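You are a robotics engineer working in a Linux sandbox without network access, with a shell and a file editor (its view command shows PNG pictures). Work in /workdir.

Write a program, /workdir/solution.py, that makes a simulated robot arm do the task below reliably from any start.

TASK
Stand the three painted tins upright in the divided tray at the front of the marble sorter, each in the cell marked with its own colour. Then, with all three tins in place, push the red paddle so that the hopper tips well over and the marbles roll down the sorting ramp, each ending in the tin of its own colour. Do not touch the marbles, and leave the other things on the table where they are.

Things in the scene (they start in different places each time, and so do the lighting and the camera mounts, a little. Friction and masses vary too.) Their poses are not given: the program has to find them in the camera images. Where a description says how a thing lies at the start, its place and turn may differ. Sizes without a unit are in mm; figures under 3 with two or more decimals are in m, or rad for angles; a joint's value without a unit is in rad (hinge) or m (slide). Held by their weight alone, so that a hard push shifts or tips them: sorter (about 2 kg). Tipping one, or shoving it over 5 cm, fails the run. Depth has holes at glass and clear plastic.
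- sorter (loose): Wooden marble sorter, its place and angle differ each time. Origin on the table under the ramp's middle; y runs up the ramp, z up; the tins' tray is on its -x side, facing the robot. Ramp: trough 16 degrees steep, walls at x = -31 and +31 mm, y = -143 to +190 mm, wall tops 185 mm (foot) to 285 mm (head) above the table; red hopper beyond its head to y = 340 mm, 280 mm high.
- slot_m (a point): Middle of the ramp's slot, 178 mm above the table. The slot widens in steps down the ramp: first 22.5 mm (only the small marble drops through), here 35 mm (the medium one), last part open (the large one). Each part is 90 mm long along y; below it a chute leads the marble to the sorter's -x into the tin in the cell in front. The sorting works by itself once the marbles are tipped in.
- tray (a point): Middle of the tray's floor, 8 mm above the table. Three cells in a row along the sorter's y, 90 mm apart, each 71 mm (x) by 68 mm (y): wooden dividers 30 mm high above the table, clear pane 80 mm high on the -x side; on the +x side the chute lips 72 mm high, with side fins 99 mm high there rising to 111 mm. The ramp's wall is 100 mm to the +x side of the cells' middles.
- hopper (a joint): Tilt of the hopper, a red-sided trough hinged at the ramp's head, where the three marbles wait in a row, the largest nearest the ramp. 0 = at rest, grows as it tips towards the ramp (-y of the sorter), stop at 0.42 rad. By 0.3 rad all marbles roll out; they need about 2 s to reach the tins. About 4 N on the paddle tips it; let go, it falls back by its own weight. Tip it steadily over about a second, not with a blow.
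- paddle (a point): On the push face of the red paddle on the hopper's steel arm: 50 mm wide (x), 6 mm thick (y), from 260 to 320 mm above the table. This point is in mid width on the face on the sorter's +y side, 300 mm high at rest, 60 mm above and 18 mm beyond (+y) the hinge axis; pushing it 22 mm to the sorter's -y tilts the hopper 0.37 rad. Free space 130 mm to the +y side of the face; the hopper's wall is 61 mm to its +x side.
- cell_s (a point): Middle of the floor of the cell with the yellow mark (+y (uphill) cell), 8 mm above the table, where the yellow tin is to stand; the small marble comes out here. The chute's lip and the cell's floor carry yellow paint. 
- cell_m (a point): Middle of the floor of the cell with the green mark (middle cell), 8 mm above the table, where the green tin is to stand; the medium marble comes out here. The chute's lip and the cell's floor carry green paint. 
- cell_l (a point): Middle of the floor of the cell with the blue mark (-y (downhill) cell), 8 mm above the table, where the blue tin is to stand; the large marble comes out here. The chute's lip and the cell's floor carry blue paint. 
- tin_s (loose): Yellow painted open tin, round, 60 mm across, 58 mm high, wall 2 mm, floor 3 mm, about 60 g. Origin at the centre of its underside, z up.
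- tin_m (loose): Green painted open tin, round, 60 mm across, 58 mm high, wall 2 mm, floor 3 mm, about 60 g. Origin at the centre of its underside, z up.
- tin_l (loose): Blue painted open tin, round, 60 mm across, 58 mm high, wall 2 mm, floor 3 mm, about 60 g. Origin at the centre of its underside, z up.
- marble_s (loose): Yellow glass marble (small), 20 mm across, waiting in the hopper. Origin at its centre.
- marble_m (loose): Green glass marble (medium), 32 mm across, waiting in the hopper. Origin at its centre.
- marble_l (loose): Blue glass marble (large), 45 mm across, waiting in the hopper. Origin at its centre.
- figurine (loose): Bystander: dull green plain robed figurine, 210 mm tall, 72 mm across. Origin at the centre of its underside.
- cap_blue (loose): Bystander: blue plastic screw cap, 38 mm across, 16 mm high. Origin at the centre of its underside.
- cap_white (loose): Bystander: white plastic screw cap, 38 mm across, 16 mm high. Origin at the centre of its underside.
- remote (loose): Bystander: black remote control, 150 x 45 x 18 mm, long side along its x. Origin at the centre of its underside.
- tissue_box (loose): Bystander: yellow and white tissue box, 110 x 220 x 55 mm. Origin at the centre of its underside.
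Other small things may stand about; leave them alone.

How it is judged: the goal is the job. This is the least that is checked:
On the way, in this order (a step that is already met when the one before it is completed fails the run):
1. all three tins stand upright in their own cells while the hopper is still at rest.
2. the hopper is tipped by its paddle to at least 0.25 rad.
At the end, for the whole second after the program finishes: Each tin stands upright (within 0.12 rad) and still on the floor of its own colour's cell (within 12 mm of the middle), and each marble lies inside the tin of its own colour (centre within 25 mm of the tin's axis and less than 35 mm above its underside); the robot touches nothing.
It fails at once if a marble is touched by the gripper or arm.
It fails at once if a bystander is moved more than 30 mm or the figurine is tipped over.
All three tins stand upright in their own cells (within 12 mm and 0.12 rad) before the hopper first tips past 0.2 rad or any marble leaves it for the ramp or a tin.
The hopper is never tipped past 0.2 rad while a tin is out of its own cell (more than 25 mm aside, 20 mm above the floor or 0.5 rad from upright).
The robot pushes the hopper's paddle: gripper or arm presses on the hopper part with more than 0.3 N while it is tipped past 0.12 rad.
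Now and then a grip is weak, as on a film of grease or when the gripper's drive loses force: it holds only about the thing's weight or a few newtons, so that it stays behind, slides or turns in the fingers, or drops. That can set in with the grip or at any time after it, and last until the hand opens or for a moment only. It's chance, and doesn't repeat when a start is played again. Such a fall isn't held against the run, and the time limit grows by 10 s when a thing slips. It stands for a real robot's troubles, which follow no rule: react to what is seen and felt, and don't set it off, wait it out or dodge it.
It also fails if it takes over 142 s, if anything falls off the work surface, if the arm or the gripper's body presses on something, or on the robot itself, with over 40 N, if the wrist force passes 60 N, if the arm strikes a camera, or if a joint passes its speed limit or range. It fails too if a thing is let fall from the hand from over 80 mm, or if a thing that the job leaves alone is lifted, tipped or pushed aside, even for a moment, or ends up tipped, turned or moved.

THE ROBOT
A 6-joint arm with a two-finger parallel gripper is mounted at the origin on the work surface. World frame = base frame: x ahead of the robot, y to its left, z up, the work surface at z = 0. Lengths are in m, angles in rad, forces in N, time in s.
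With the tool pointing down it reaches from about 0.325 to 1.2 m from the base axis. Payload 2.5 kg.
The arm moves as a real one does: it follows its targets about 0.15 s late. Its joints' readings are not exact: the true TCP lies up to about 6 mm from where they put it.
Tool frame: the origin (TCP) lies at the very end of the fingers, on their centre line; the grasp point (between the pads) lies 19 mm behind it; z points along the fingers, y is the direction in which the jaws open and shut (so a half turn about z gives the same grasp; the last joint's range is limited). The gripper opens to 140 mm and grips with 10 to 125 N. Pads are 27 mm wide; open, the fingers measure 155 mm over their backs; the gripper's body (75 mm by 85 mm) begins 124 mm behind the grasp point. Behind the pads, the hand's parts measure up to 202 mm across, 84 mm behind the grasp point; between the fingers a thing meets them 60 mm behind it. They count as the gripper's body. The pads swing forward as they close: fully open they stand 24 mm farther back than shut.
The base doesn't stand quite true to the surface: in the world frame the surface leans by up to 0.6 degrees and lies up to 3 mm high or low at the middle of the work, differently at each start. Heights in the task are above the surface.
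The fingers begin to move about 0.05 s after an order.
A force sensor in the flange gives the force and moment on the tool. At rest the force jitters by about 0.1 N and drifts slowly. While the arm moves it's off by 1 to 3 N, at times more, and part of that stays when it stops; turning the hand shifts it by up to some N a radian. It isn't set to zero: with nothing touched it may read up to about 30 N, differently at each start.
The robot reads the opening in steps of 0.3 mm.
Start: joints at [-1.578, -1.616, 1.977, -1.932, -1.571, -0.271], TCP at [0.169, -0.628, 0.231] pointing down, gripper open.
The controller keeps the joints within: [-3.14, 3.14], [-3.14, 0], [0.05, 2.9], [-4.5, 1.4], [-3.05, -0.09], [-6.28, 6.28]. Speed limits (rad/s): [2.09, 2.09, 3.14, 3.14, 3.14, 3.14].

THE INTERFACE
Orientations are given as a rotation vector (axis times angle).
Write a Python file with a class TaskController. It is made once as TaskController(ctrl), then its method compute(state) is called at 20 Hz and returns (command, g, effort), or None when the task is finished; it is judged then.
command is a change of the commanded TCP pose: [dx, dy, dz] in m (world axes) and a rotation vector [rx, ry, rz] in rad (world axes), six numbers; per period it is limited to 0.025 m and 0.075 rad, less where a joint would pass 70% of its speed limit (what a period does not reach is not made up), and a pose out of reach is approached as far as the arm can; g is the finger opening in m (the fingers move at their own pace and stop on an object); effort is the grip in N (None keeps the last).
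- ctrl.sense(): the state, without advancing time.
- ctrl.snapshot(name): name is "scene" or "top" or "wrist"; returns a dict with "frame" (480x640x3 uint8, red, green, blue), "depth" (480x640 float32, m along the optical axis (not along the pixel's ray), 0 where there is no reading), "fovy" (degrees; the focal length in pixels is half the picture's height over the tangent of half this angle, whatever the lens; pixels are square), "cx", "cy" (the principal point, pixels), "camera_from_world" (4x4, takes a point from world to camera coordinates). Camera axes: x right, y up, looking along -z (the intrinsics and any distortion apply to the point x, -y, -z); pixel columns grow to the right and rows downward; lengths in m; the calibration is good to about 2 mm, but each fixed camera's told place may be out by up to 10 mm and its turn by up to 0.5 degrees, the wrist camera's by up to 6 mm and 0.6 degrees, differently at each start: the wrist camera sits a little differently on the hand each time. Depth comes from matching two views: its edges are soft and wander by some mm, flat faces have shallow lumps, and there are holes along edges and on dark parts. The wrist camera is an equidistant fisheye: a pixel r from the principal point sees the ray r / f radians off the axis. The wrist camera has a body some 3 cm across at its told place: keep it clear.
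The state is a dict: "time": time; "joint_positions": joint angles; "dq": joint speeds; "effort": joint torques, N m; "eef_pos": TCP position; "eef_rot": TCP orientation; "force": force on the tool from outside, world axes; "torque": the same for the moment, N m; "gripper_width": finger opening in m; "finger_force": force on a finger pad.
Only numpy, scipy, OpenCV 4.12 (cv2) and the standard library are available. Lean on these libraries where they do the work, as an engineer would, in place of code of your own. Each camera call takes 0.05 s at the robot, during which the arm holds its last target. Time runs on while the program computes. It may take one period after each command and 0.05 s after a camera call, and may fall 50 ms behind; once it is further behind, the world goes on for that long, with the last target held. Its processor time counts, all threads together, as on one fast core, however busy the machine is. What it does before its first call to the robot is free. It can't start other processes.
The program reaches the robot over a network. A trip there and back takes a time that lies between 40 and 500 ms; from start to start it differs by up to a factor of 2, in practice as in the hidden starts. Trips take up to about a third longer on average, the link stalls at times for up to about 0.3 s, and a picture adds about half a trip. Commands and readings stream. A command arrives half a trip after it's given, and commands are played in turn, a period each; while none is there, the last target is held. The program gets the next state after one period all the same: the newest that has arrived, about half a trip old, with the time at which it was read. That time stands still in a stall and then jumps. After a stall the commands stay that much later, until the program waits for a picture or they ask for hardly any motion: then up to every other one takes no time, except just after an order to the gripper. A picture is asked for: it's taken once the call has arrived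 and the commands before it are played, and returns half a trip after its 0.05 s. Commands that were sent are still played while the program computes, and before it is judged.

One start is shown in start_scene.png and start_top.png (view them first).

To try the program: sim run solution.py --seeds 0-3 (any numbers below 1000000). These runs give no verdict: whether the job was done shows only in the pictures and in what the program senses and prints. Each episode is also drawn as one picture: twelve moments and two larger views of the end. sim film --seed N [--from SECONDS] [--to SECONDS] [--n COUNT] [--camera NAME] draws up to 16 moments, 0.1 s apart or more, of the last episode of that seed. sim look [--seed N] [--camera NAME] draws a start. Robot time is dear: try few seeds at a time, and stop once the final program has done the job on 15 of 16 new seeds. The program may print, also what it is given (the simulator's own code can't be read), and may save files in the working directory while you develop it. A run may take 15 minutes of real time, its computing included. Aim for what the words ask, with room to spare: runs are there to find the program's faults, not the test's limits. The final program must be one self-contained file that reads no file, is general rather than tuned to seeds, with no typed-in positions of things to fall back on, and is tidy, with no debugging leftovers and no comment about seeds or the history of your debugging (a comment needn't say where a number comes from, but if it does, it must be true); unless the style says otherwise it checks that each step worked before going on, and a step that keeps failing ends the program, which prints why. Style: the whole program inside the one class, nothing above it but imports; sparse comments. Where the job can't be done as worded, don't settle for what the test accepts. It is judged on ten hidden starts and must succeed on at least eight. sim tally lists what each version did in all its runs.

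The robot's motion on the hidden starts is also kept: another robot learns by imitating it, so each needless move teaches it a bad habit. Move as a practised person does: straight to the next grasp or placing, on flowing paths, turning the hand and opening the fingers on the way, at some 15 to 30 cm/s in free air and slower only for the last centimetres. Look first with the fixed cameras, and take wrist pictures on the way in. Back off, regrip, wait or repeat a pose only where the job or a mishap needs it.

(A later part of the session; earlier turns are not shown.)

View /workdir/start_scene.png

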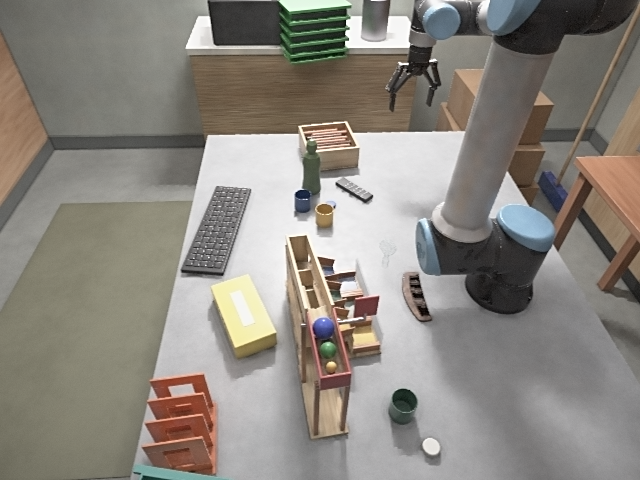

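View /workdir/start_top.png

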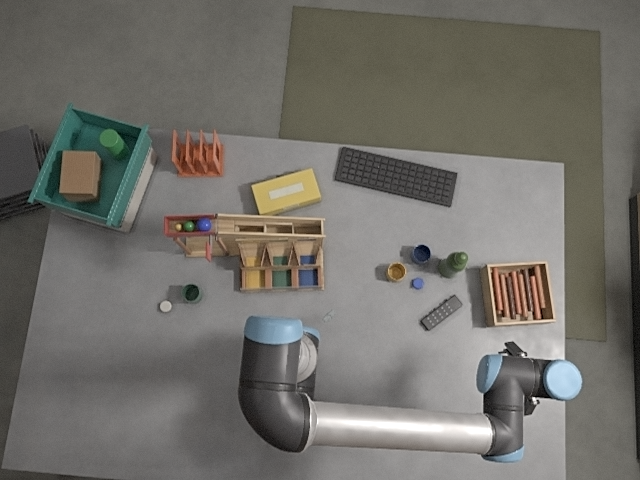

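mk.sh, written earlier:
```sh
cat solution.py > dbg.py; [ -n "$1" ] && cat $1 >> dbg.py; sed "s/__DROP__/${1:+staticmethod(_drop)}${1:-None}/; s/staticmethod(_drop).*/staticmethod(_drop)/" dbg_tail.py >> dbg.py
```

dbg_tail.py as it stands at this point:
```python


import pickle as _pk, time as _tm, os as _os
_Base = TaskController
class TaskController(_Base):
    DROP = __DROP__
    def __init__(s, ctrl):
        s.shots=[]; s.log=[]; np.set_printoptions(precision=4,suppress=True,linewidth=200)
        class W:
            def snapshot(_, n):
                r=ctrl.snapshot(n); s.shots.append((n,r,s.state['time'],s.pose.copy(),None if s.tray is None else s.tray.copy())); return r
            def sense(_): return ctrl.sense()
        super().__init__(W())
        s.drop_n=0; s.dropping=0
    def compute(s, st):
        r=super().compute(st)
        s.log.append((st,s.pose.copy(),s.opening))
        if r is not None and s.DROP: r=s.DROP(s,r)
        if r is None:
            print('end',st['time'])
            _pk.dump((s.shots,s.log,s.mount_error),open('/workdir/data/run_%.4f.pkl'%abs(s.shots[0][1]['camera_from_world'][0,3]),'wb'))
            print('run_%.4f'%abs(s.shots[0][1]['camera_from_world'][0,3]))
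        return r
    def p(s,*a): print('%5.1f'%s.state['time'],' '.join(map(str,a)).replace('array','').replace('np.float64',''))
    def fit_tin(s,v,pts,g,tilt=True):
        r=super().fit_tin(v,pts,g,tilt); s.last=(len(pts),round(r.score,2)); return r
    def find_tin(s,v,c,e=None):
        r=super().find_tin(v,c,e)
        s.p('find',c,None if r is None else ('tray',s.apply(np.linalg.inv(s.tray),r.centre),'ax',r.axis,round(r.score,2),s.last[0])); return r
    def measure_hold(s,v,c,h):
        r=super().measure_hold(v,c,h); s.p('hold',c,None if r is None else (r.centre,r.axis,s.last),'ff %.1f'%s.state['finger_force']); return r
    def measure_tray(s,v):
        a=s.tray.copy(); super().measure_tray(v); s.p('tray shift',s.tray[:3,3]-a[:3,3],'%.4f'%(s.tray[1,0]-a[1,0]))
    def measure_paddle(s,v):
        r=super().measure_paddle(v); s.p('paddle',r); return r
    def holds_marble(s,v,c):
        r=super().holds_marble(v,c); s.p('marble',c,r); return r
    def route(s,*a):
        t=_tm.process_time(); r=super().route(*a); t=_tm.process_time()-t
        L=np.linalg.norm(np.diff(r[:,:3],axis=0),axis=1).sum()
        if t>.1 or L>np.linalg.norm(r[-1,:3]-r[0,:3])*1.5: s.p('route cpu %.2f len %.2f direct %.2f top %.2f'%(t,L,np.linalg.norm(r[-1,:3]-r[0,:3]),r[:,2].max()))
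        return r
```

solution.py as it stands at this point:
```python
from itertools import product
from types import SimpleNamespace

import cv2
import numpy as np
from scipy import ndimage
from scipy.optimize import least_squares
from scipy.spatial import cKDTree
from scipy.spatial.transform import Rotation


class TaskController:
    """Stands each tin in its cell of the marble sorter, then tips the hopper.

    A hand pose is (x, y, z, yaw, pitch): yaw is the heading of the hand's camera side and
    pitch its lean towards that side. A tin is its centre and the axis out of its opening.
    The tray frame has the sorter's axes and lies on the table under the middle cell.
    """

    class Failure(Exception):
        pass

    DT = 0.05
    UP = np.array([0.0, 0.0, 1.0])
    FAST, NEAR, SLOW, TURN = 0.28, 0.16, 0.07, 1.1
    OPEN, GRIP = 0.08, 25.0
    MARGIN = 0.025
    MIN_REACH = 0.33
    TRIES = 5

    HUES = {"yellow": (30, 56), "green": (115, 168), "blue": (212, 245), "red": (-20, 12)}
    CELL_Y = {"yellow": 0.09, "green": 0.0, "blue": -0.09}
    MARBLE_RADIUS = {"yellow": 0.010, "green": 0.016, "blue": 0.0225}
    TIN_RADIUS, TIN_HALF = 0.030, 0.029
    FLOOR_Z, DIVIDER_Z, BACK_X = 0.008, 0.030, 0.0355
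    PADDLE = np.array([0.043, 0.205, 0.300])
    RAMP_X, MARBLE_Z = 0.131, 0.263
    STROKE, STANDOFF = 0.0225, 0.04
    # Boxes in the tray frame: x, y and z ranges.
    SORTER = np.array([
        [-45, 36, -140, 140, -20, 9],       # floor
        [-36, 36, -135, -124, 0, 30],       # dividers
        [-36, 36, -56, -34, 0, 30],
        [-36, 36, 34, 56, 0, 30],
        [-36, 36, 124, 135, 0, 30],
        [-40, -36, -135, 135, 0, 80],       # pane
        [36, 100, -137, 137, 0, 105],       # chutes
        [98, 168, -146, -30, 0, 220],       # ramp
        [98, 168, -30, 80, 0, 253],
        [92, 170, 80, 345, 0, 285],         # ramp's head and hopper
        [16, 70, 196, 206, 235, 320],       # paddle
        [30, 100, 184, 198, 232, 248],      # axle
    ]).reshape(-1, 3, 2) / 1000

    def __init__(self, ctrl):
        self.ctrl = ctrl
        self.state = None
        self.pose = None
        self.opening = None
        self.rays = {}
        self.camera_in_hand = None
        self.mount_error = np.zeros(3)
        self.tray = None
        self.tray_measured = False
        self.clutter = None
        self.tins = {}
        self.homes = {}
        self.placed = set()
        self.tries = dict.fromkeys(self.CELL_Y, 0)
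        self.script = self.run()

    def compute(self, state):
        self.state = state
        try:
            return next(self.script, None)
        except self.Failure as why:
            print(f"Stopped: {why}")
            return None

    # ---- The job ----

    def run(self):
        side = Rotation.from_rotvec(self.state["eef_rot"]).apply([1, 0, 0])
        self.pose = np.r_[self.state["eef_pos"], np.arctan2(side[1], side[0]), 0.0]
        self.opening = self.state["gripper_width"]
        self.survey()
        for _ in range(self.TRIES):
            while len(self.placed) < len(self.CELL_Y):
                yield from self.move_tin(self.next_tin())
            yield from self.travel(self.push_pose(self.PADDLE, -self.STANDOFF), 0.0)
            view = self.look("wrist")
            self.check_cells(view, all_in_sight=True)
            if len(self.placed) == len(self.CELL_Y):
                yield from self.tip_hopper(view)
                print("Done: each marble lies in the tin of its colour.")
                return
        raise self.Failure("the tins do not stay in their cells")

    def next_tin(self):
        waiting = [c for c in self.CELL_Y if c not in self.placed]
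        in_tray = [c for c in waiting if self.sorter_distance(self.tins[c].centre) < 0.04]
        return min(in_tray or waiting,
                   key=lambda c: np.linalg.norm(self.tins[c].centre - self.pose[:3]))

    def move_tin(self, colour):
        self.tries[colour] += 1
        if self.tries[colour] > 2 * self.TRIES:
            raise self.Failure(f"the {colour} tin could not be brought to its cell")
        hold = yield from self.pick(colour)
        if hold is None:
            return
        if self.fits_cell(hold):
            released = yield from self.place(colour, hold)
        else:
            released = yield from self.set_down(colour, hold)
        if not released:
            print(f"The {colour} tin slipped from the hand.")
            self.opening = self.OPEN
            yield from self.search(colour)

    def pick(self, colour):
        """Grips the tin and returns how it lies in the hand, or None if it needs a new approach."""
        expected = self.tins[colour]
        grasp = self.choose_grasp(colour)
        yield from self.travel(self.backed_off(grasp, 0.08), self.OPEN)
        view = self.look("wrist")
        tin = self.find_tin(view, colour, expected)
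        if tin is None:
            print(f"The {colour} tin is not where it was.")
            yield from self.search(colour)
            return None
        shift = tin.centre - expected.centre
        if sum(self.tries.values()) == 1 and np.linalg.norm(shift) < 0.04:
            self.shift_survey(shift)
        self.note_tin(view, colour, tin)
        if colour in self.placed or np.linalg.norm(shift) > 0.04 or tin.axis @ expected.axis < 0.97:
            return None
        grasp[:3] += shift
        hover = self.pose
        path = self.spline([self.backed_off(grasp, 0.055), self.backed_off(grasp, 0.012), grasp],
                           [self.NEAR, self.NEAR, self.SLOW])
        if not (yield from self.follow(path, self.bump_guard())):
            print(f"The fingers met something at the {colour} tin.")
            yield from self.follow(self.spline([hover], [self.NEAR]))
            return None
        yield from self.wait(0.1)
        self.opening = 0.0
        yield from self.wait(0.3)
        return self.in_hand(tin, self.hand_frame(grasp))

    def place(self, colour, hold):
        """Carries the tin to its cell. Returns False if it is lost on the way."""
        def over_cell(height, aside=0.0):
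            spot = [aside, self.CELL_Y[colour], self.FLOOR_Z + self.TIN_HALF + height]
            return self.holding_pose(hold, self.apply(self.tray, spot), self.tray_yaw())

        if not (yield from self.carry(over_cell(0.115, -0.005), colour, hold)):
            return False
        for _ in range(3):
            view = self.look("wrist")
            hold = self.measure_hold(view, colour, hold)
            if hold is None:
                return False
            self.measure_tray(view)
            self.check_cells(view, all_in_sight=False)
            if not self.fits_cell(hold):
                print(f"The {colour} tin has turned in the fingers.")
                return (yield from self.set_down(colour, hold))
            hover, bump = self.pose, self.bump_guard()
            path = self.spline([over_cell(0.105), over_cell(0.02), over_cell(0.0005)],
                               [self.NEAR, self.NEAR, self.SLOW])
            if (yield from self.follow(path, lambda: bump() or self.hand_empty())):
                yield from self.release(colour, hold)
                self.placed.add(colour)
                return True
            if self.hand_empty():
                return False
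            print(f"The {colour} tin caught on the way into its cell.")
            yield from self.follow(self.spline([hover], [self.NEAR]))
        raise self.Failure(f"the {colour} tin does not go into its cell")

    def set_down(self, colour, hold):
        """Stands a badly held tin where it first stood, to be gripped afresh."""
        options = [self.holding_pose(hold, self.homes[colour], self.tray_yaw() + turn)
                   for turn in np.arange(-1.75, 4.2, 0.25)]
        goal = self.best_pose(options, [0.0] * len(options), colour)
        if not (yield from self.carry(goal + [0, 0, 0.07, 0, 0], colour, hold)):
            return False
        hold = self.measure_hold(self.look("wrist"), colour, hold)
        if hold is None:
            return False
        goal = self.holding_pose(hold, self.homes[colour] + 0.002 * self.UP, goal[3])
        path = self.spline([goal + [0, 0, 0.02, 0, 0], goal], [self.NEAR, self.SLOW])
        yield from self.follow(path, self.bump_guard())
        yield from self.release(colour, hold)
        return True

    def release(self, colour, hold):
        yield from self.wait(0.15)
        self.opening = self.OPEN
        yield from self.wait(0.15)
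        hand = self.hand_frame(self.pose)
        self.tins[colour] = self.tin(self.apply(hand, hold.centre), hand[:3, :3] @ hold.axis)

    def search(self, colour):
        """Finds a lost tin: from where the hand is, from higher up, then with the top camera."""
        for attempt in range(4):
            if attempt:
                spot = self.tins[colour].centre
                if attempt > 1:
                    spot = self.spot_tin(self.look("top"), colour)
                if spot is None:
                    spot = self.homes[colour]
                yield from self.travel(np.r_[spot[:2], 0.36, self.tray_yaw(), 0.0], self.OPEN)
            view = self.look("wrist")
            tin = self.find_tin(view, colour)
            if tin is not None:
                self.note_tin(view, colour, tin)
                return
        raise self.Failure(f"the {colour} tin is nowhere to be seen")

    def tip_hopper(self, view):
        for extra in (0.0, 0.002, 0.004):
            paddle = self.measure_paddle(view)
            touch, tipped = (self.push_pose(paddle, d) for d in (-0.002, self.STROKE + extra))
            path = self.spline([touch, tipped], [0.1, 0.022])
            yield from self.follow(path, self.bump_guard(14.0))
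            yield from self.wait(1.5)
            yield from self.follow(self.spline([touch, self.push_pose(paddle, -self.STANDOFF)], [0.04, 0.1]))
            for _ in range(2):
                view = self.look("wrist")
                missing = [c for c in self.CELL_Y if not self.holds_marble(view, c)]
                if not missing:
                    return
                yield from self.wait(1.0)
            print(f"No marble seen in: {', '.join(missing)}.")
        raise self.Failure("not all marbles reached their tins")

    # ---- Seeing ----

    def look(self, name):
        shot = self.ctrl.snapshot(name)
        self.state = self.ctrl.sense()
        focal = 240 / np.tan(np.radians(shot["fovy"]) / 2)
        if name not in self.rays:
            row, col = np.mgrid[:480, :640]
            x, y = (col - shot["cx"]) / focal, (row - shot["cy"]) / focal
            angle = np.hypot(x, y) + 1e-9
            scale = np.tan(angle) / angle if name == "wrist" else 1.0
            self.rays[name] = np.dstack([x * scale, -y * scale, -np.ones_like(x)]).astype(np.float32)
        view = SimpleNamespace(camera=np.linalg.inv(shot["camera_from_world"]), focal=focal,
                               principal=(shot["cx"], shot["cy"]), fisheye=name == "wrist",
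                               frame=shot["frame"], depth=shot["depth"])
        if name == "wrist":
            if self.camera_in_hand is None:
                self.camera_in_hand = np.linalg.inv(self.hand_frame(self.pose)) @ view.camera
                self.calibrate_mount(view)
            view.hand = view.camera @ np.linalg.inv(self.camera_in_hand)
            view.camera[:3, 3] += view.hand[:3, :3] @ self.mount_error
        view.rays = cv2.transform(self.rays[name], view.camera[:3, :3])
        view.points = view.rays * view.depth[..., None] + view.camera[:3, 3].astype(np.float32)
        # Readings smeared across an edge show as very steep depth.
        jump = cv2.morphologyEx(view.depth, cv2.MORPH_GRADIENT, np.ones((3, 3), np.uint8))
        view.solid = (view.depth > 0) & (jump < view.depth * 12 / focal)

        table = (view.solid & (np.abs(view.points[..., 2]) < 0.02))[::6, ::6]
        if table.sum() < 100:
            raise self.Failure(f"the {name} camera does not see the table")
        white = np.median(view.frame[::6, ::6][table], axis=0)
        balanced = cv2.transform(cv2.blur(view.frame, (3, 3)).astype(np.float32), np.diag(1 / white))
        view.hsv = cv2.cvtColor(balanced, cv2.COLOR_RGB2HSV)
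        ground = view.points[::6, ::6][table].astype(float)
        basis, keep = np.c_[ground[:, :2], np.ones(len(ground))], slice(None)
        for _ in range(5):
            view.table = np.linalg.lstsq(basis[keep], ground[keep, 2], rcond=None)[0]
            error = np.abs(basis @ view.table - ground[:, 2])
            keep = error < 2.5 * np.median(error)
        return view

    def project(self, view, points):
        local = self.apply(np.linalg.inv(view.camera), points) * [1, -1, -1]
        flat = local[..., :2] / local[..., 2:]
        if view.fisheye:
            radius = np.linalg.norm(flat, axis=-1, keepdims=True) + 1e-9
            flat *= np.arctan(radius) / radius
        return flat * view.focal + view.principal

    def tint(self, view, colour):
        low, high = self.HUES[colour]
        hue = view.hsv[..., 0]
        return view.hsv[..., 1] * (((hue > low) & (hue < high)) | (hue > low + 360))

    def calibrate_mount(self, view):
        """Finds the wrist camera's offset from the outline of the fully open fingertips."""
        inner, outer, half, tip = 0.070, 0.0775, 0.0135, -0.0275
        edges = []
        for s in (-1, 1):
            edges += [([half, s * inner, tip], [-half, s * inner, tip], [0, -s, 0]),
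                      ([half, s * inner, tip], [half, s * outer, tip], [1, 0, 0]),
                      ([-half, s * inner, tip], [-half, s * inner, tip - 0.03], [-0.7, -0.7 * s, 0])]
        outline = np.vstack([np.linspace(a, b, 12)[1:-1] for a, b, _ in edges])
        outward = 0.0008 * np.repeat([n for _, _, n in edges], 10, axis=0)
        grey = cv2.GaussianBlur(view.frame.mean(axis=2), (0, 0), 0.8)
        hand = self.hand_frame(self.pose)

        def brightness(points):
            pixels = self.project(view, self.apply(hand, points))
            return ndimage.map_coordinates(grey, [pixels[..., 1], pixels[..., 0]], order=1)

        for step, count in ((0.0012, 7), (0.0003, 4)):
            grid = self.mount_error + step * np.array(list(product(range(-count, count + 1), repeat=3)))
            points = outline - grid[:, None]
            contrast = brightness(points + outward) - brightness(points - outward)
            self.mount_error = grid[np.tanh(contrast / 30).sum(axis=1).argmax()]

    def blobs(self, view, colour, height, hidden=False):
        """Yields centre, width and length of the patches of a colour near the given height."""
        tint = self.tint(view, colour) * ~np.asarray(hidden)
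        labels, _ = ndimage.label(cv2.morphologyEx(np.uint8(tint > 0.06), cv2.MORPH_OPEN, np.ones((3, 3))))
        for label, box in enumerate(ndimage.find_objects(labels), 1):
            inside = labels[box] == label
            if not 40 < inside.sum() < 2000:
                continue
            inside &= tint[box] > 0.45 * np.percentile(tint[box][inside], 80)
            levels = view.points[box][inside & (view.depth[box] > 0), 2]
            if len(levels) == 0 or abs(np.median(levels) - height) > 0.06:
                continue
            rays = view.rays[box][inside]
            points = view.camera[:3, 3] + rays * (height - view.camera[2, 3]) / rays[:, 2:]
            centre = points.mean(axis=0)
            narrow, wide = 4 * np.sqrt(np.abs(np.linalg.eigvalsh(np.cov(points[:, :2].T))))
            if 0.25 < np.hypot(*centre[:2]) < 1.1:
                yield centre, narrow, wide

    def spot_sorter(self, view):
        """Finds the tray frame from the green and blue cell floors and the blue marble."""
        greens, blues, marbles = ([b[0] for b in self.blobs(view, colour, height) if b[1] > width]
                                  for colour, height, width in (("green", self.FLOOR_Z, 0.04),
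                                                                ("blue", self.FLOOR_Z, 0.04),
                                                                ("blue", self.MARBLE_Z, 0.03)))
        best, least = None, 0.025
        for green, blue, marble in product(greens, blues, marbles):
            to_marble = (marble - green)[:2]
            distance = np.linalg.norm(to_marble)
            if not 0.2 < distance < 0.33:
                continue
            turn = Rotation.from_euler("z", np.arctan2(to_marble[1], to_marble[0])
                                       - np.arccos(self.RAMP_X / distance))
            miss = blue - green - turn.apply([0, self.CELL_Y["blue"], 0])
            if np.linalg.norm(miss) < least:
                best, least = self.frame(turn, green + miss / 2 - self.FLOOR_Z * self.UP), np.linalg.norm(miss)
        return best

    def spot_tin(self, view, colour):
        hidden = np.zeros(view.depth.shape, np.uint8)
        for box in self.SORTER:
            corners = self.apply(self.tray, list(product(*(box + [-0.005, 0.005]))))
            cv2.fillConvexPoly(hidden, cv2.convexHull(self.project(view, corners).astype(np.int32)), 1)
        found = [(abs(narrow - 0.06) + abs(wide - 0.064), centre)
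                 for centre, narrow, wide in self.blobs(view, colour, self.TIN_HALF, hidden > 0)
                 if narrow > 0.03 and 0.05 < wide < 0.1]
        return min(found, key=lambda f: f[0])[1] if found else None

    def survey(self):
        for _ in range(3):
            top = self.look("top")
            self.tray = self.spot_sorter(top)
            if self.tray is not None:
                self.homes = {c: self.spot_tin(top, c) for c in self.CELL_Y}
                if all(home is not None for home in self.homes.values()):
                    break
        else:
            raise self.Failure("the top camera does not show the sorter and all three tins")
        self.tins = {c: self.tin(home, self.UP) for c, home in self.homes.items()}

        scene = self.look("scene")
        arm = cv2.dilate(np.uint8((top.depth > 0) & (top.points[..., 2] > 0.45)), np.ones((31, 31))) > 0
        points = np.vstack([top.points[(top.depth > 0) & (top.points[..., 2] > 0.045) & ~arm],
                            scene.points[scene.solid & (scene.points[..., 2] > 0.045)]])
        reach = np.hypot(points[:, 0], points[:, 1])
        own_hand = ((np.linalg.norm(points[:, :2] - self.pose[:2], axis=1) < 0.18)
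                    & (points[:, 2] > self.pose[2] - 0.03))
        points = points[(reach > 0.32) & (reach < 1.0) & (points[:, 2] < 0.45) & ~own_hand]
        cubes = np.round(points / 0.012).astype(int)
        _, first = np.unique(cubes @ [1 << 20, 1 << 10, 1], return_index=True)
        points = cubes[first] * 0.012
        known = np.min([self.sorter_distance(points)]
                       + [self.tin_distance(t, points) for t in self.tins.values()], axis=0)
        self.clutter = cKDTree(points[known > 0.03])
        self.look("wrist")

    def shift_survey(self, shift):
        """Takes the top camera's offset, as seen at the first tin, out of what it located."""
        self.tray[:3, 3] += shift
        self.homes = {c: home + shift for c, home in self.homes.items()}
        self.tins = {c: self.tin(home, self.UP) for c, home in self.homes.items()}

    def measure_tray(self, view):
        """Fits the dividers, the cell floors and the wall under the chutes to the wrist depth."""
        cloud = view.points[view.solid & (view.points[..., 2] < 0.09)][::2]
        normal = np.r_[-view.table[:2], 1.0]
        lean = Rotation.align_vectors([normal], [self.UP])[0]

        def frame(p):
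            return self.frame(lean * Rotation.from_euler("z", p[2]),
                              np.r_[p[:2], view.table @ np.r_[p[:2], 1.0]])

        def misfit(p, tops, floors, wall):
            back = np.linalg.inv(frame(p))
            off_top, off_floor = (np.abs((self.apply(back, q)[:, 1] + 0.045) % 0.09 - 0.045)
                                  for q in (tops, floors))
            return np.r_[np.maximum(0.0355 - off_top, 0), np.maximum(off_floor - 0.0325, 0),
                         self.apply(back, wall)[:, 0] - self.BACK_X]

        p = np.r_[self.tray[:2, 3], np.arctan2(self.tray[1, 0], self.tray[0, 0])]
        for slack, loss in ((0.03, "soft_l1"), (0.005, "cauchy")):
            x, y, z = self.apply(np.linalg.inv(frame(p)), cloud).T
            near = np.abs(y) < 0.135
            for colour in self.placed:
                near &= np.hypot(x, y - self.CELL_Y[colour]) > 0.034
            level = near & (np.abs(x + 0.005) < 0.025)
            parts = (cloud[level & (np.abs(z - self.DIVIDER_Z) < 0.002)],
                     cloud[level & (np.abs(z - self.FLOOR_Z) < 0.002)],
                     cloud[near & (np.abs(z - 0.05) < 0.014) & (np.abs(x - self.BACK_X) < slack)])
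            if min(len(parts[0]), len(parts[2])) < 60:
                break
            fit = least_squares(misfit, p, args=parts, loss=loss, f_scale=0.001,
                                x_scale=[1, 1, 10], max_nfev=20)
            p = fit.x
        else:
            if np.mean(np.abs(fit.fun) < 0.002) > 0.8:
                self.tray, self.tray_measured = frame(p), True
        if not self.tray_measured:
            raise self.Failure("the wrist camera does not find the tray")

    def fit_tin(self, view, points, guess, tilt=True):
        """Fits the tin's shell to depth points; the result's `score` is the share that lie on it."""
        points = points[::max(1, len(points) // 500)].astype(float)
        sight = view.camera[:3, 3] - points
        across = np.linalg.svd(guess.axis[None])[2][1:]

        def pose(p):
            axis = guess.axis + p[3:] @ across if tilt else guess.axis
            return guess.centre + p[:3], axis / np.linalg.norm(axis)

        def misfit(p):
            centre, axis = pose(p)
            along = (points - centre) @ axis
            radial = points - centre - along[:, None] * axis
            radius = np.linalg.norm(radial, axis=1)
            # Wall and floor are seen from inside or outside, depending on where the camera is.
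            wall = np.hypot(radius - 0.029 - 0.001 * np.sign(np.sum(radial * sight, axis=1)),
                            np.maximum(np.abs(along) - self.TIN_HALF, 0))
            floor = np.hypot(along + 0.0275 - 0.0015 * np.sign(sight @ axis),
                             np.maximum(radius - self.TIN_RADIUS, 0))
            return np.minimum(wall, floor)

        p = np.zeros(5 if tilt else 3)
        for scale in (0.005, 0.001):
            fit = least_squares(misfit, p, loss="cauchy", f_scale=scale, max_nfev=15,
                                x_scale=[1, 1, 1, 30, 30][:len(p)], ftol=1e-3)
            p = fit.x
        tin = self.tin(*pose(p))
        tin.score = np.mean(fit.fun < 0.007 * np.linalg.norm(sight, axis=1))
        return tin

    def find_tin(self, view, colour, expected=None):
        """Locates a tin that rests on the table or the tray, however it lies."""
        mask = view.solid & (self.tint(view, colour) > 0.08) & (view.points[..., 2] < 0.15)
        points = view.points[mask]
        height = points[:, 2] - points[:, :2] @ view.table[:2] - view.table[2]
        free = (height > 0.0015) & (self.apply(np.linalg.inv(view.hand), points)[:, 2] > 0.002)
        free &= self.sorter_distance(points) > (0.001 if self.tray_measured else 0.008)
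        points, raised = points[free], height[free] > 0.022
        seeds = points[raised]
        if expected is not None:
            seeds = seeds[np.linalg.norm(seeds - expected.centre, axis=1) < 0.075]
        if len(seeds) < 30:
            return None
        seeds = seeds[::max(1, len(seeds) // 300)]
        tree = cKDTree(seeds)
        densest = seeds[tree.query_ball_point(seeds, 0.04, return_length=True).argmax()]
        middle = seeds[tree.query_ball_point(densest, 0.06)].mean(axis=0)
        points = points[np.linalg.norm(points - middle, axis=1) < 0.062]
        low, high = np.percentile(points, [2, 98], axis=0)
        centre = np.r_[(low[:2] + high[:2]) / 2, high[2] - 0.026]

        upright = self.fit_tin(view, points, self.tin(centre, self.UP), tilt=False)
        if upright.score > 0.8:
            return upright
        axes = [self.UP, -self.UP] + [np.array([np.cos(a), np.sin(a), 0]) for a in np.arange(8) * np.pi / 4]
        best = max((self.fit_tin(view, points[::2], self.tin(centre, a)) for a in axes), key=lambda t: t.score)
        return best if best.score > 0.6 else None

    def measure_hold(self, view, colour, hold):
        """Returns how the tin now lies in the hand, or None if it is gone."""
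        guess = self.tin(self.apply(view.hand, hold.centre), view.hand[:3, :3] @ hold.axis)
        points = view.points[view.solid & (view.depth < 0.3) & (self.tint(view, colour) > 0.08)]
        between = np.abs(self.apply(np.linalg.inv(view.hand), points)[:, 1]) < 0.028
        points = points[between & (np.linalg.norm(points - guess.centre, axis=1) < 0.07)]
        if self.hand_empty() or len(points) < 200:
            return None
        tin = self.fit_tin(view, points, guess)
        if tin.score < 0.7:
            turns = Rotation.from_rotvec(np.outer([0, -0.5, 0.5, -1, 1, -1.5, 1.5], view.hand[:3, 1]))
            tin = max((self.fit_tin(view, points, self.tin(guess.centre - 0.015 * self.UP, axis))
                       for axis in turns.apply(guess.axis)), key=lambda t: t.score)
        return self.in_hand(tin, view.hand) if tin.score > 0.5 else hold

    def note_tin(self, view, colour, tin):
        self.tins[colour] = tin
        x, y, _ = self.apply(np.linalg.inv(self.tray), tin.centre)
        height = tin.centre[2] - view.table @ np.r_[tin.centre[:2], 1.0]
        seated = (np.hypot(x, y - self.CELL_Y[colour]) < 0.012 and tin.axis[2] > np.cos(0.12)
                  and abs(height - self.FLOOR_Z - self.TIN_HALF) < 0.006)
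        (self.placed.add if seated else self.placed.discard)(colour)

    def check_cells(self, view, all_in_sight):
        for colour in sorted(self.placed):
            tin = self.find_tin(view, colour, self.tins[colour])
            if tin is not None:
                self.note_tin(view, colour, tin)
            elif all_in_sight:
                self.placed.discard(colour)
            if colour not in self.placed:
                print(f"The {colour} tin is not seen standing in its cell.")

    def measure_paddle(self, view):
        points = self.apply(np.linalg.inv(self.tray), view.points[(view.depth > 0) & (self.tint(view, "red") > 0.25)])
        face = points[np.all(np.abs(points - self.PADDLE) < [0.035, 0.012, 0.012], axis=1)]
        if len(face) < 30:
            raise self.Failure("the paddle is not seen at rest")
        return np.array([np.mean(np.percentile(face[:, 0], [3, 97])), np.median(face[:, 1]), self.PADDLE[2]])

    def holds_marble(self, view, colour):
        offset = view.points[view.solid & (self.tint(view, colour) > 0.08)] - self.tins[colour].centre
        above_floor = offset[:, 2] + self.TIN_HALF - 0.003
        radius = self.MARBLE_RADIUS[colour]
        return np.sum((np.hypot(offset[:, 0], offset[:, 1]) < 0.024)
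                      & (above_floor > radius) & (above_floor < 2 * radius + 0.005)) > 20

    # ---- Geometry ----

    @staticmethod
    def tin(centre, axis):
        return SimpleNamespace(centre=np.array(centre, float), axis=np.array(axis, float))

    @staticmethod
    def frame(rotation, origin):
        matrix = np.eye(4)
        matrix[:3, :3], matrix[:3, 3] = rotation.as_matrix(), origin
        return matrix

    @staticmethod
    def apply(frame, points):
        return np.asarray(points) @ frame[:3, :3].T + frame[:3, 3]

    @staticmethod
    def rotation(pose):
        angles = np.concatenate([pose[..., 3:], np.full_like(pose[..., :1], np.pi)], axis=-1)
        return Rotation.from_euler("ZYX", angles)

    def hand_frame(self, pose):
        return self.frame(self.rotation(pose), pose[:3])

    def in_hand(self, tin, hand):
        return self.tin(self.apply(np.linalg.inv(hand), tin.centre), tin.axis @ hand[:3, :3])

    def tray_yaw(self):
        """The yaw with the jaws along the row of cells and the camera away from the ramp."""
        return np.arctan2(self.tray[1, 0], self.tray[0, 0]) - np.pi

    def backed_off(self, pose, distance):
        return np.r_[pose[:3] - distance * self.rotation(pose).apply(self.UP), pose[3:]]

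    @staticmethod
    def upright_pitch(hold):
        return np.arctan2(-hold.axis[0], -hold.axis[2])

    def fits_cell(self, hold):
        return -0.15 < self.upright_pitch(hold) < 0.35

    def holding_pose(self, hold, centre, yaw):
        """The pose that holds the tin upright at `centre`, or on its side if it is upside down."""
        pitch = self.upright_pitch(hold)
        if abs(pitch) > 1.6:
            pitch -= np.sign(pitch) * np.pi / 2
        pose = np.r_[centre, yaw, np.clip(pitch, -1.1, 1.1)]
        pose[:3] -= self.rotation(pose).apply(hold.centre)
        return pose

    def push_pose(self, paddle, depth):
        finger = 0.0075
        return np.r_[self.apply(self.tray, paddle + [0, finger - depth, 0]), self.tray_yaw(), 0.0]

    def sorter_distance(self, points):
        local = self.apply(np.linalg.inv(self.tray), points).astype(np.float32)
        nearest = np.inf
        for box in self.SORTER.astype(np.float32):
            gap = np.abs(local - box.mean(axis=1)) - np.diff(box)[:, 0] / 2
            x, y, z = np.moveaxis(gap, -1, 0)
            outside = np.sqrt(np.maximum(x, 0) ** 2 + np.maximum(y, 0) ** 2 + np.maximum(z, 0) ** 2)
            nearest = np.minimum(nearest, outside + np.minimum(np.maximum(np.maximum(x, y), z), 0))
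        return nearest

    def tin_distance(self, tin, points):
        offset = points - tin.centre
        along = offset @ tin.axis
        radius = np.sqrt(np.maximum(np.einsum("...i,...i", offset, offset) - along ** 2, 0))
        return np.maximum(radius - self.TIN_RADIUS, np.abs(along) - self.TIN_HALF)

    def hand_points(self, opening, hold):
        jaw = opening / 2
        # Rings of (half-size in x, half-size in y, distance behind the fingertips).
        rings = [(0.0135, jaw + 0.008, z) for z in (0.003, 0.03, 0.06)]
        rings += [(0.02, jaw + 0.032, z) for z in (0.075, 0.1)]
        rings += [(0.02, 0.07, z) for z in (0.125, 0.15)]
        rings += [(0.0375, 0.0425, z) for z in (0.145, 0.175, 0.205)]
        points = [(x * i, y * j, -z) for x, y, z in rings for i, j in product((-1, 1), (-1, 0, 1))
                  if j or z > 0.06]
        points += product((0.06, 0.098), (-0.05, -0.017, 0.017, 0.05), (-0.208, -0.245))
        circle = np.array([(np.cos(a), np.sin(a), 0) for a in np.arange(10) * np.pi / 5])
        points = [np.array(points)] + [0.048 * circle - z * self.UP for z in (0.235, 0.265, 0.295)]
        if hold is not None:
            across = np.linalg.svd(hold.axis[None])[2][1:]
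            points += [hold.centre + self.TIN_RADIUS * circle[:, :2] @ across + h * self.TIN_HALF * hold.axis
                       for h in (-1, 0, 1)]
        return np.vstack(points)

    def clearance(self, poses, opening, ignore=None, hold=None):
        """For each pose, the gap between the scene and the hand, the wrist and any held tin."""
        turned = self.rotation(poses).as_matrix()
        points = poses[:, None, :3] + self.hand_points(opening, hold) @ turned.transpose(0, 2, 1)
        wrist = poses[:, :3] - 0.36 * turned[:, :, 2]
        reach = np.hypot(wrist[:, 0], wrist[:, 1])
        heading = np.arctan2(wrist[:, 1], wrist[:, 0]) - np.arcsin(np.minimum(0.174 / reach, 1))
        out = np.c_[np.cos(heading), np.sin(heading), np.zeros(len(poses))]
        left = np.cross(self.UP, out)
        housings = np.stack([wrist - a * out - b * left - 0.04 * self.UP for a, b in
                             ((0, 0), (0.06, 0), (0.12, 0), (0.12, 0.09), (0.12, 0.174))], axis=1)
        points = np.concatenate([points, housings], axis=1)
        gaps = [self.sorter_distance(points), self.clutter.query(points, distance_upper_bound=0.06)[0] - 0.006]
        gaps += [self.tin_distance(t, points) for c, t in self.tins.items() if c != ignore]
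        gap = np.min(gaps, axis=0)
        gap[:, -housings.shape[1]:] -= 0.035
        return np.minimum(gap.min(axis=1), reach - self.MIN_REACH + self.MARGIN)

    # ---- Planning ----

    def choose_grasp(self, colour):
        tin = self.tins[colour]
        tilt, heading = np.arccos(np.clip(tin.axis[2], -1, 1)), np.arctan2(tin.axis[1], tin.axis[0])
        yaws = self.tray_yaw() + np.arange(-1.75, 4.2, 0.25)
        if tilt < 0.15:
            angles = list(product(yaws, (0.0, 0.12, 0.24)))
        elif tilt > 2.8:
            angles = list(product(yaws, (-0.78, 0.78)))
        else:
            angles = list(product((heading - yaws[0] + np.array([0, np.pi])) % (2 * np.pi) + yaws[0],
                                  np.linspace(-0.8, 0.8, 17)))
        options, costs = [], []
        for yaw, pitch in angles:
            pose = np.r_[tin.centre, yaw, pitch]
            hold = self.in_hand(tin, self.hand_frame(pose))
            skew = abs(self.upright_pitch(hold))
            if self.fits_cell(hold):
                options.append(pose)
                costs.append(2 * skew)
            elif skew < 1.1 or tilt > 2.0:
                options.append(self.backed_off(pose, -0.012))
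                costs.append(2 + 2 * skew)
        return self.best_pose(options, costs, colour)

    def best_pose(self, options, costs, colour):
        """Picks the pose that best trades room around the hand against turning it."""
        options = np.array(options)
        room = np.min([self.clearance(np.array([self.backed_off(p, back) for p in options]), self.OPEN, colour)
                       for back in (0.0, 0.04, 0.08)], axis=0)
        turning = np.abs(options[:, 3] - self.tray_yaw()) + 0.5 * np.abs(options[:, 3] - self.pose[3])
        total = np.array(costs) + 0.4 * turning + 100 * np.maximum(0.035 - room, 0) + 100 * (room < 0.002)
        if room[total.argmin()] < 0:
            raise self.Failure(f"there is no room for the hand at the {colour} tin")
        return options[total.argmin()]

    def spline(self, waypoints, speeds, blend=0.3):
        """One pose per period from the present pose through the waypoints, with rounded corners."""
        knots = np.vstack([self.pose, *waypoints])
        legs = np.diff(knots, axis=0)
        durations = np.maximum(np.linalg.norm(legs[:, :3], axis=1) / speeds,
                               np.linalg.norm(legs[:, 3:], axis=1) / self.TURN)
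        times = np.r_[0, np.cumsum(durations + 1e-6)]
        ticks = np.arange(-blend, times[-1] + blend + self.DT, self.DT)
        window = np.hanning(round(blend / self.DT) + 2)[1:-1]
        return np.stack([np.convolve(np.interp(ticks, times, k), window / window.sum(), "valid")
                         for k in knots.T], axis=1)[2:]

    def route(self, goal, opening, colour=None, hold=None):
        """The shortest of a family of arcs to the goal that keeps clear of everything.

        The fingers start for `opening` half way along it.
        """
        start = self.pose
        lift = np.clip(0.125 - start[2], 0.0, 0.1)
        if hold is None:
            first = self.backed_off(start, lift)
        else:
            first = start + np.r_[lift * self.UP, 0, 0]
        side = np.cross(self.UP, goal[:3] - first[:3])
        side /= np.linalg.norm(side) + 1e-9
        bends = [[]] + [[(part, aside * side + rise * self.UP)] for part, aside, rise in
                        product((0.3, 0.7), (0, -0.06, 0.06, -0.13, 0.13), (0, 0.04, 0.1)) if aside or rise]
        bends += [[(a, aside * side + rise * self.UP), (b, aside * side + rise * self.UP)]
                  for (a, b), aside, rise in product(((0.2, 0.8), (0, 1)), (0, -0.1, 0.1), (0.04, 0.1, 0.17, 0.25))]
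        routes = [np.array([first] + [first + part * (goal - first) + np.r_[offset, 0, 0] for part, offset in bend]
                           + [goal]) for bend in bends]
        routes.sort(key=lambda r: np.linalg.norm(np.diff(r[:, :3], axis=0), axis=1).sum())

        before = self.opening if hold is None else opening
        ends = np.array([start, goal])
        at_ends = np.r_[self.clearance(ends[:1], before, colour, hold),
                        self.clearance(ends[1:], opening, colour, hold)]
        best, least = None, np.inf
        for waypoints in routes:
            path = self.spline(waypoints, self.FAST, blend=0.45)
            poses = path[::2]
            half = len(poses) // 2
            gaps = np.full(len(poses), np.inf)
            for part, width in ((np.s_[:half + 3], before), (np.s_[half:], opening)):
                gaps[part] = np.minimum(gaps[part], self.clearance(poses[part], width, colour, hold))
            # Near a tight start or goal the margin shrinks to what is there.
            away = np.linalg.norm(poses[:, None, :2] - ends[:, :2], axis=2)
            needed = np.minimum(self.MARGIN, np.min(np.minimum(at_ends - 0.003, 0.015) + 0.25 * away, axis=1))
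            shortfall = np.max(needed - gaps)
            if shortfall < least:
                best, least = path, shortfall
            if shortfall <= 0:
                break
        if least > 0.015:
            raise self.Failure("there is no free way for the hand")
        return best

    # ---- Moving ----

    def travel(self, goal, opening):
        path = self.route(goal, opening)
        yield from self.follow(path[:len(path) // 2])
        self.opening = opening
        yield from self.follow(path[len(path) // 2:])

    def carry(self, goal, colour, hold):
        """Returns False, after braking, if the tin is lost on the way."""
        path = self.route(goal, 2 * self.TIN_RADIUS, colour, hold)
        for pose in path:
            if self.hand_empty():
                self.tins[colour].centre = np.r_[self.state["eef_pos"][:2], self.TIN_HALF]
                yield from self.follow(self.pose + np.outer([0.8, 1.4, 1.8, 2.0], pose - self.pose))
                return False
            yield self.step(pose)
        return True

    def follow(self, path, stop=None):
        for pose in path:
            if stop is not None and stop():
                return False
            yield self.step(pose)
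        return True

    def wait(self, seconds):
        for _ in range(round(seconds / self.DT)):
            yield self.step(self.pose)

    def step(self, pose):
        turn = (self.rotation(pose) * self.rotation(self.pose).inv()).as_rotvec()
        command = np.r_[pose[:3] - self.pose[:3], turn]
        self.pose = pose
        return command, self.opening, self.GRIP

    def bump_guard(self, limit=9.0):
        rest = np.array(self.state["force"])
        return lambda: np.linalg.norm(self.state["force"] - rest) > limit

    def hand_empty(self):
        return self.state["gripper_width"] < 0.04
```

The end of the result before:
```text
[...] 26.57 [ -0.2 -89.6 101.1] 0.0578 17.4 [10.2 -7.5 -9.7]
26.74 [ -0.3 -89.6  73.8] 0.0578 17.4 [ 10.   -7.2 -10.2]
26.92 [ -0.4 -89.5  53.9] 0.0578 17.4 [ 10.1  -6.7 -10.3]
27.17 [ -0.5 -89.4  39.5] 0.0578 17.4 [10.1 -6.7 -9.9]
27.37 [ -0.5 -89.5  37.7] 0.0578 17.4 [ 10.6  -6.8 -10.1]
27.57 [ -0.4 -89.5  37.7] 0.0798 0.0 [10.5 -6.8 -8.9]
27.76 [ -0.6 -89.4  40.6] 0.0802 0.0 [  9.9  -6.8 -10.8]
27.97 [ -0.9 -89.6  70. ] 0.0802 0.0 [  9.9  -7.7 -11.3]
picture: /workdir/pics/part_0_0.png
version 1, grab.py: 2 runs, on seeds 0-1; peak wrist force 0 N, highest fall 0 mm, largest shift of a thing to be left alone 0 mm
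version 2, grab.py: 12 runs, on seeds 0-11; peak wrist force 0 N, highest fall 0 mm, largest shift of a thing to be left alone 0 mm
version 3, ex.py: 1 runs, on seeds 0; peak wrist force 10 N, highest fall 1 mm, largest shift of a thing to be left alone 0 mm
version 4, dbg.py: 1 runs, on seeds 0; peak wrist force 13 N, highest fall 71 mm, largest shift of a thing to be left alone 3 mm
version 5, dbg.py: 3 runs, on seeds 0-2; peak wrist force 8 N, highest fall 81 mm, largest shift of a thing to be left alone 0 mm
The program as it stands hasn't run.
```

```bash
cd /workdir; sed -i 's/PADDLE = np.array(\[0.043, 0.205, 0.300\])/PADDLE = np.array([0.044, 0.202, 0.300])/; s/RAMP_X, MARBLE_Z = 0.131/RAMP_X, MARBLE_Z = 0.136/; s/\[16, 70, 196, 206,/[18, 70, 194, 204,/; s/\[30, 100, 184, 198,/[30, 100, 178, 196,/; s/\[98, 168,/[98, 172,/; s/\[92, 170,/[92, 174,/; s/for d in (-0.002, self.STROKE/for d in (-0.005, self.STROKE/; s/STANDOFF = 0.0225/STANDOFF = 0.022/' solution.py
cat > drop1.py <<'E'


def _drop(s, r):
    # test only: lets each tin go once, a given distance before its cell
    if s.opening == 0 and 0.05 < s.state['gripper_width'] < 0.062 and s.pose[2] > 0.1 and not s.dropping:
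        c = min(s.tries, key=lambda c: (c in s.placed, -s.tries[c] * (c not in s.placed)))
        if s.tries[c] == 1 and s.drop_n == len(s.placed):
            d = np.linalg.norm((s.pose[:3] - s.apply(s.tray, [0, s.CELL_Y[c], 0]))[:2])
            if d < _D[s.drop_n]:
                s.dropping = 3; s.drop_n += 1; s.p('DROP', c, round(d, 3))
    if s.dropping:
        s.dropping -= 1
        return r[0], 0.068, r[2]
    return r
_D = [0.28, 0.17, 0.05]
E
sh mk.sh drop1.py; sim run dbg.py --seeds 3-5 | grep -v -e 'tray shift'
```

```text
seed 3: stopped at 13.27 s: the force at the wrist passed 60 N (13.27 s, 0.4 s of it while the program computed)
  peaks (forces smoothed over 0.04 s; joint_speed as a share of its limit): {'wrist_N': 60.32, 'joint_speed': 0.54}
  printed:
      4.1 find yellow ('tray', ([-0.1189, -0.3274,  0.0234]), 'ax', ([0., 0., 1.]), (0.98), 3508)
      6.6 DROP yellow 0.277
    The yellow tin slipped from the hand.
      8.0 find yellow ('tray', ([-0.0783, -0.0673,  0.0308]), 'ax', ([ 0.0776, -0.997 ,  0.0028]), (1.0), 2054)
     10.7 find yellow ('tray', ([-0.0767, -0.0638,  0.0315]), 'ax', ([-0.0733,  0.9973, -0.0103]), (0.99), 3208)
     10.7 route cpu 0.01 len 0.20 direct 0.10 top 0.12
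seed 4: ran (12.22 s, 0.43 s of it while the program computed)
  peaks (forces smoothed over 0.04 s; joint_speed as a share of its limit): {'wrist_N': 6.67, 'joint_speed': 0.46}
  printed:
      4.3 find green ('tray', ([-0.09  , -0.4059,  0.0307]), 'ax', ([0., 0., 1.]), (1.0), 3204)
      6.6 DROP green 0.274
    The green tin slipped from the hand.
      8.0 find green ('tray', ([ 0.0103, -0.1808,  0.0296]), 'ax', ([ 0.1292, -0.9916, -0.0034]), (1.0), 1697)
     10.7 find green ('tray', ([ 0.0194, -0.1746,  0.0298]), 'ax', ([-0.0849,  0.996 , -0.0269]), (0.99), 2912)
    Stopped: there is no room for the hand at the green tin
    end 10.1583
    run_0.0653
seed 5: ran (39.34 s, 0.31 s of it while the program computed)
  peaks (forces smoothed over 0.04 s; joint_speed as a share of its limit): {'wrist_N': 8.21, 'joint_speed': 0.48}
  printed:
      5.1 find blue ('tray', ([-0.0831, -0.3071,  0.0248]), 'ax', ([0., 0., 1.]), (1.0), 3265)
      6.9 DROP blue 0.23
    The blue tin slipped from the hand.
      8.7 find blue ('tray', ([-0.0885, -0.2873,  0.0293]), 'ax', ([0., 0., 1.]), (0.99), 3107)
     10.8 find blue ('tray', ([-0.086 , -0.2856,  0.0289]), 'ax', ([0., 0., 1.]), (0.99), 3396)
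     14.4 hold blue (([0.0008, 0.0009, 0.004 ]), ([-0.0078,  0.0086, -0.9999]), (5639, (0.97))) ff 33.8
     18.7 find yellow ('tray', ([ 0.151 , -0.3952,  0.0302]), 'ax', ([0., 0., 1.]), (0.99), 3577)
     22.0 DROP yellow 0.159
    The yellow tin slipped from the hand.
     23.8 find yellow ('tray', ([-0.0004, -0.0773,  0.0957]), 'ax', ([0., 0., 1.]), (0.97), 4597)
     25.6 find yellow ('tray', ([ 0.0002, -0.0763,  0.0951]), 'ax', ([0., 0., 1.]), (0.92), 3875)
     29.0 hold yellow (([ 0.    ,  0.001 , -0.0004]), ([-0.0103,  0.0085, -0.9999]), (6664, (0.99))) ff 18.6
     29.0 find blue ('tray', ([ 0.0023, -0.0873,  0.0372]), 'ax', ([0., 0., 1.]), (0.97), 2804)
     32.9 find green ('tray', ([-0.0655,  0.2853,  0.0295]), 'ax', ([0., 0., 1.]), (1.0), 3321)
     35.8 DROP green 0.04
     36.9 hold green None ff 0.0
    The green tin slipped from the hand.
     37.7 find green ('tray', ([ 0.0061, -0.0032,  0.0374]), 'ax', ([ 0.9968, -0.0798,  0.0008]), (0.99), 1378)
    Stopped: there is no room for the hand at the green tin
    end 36.1917
    run_0.0124
seed 3 drawn, picture: /workdir/pics/film_22_3.png
seed 4 drawn, picture: /workdir/pics/film_22_4.png
seed 5 drawn, picture: /workdir/pics/film_22_5.png
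3 run
```

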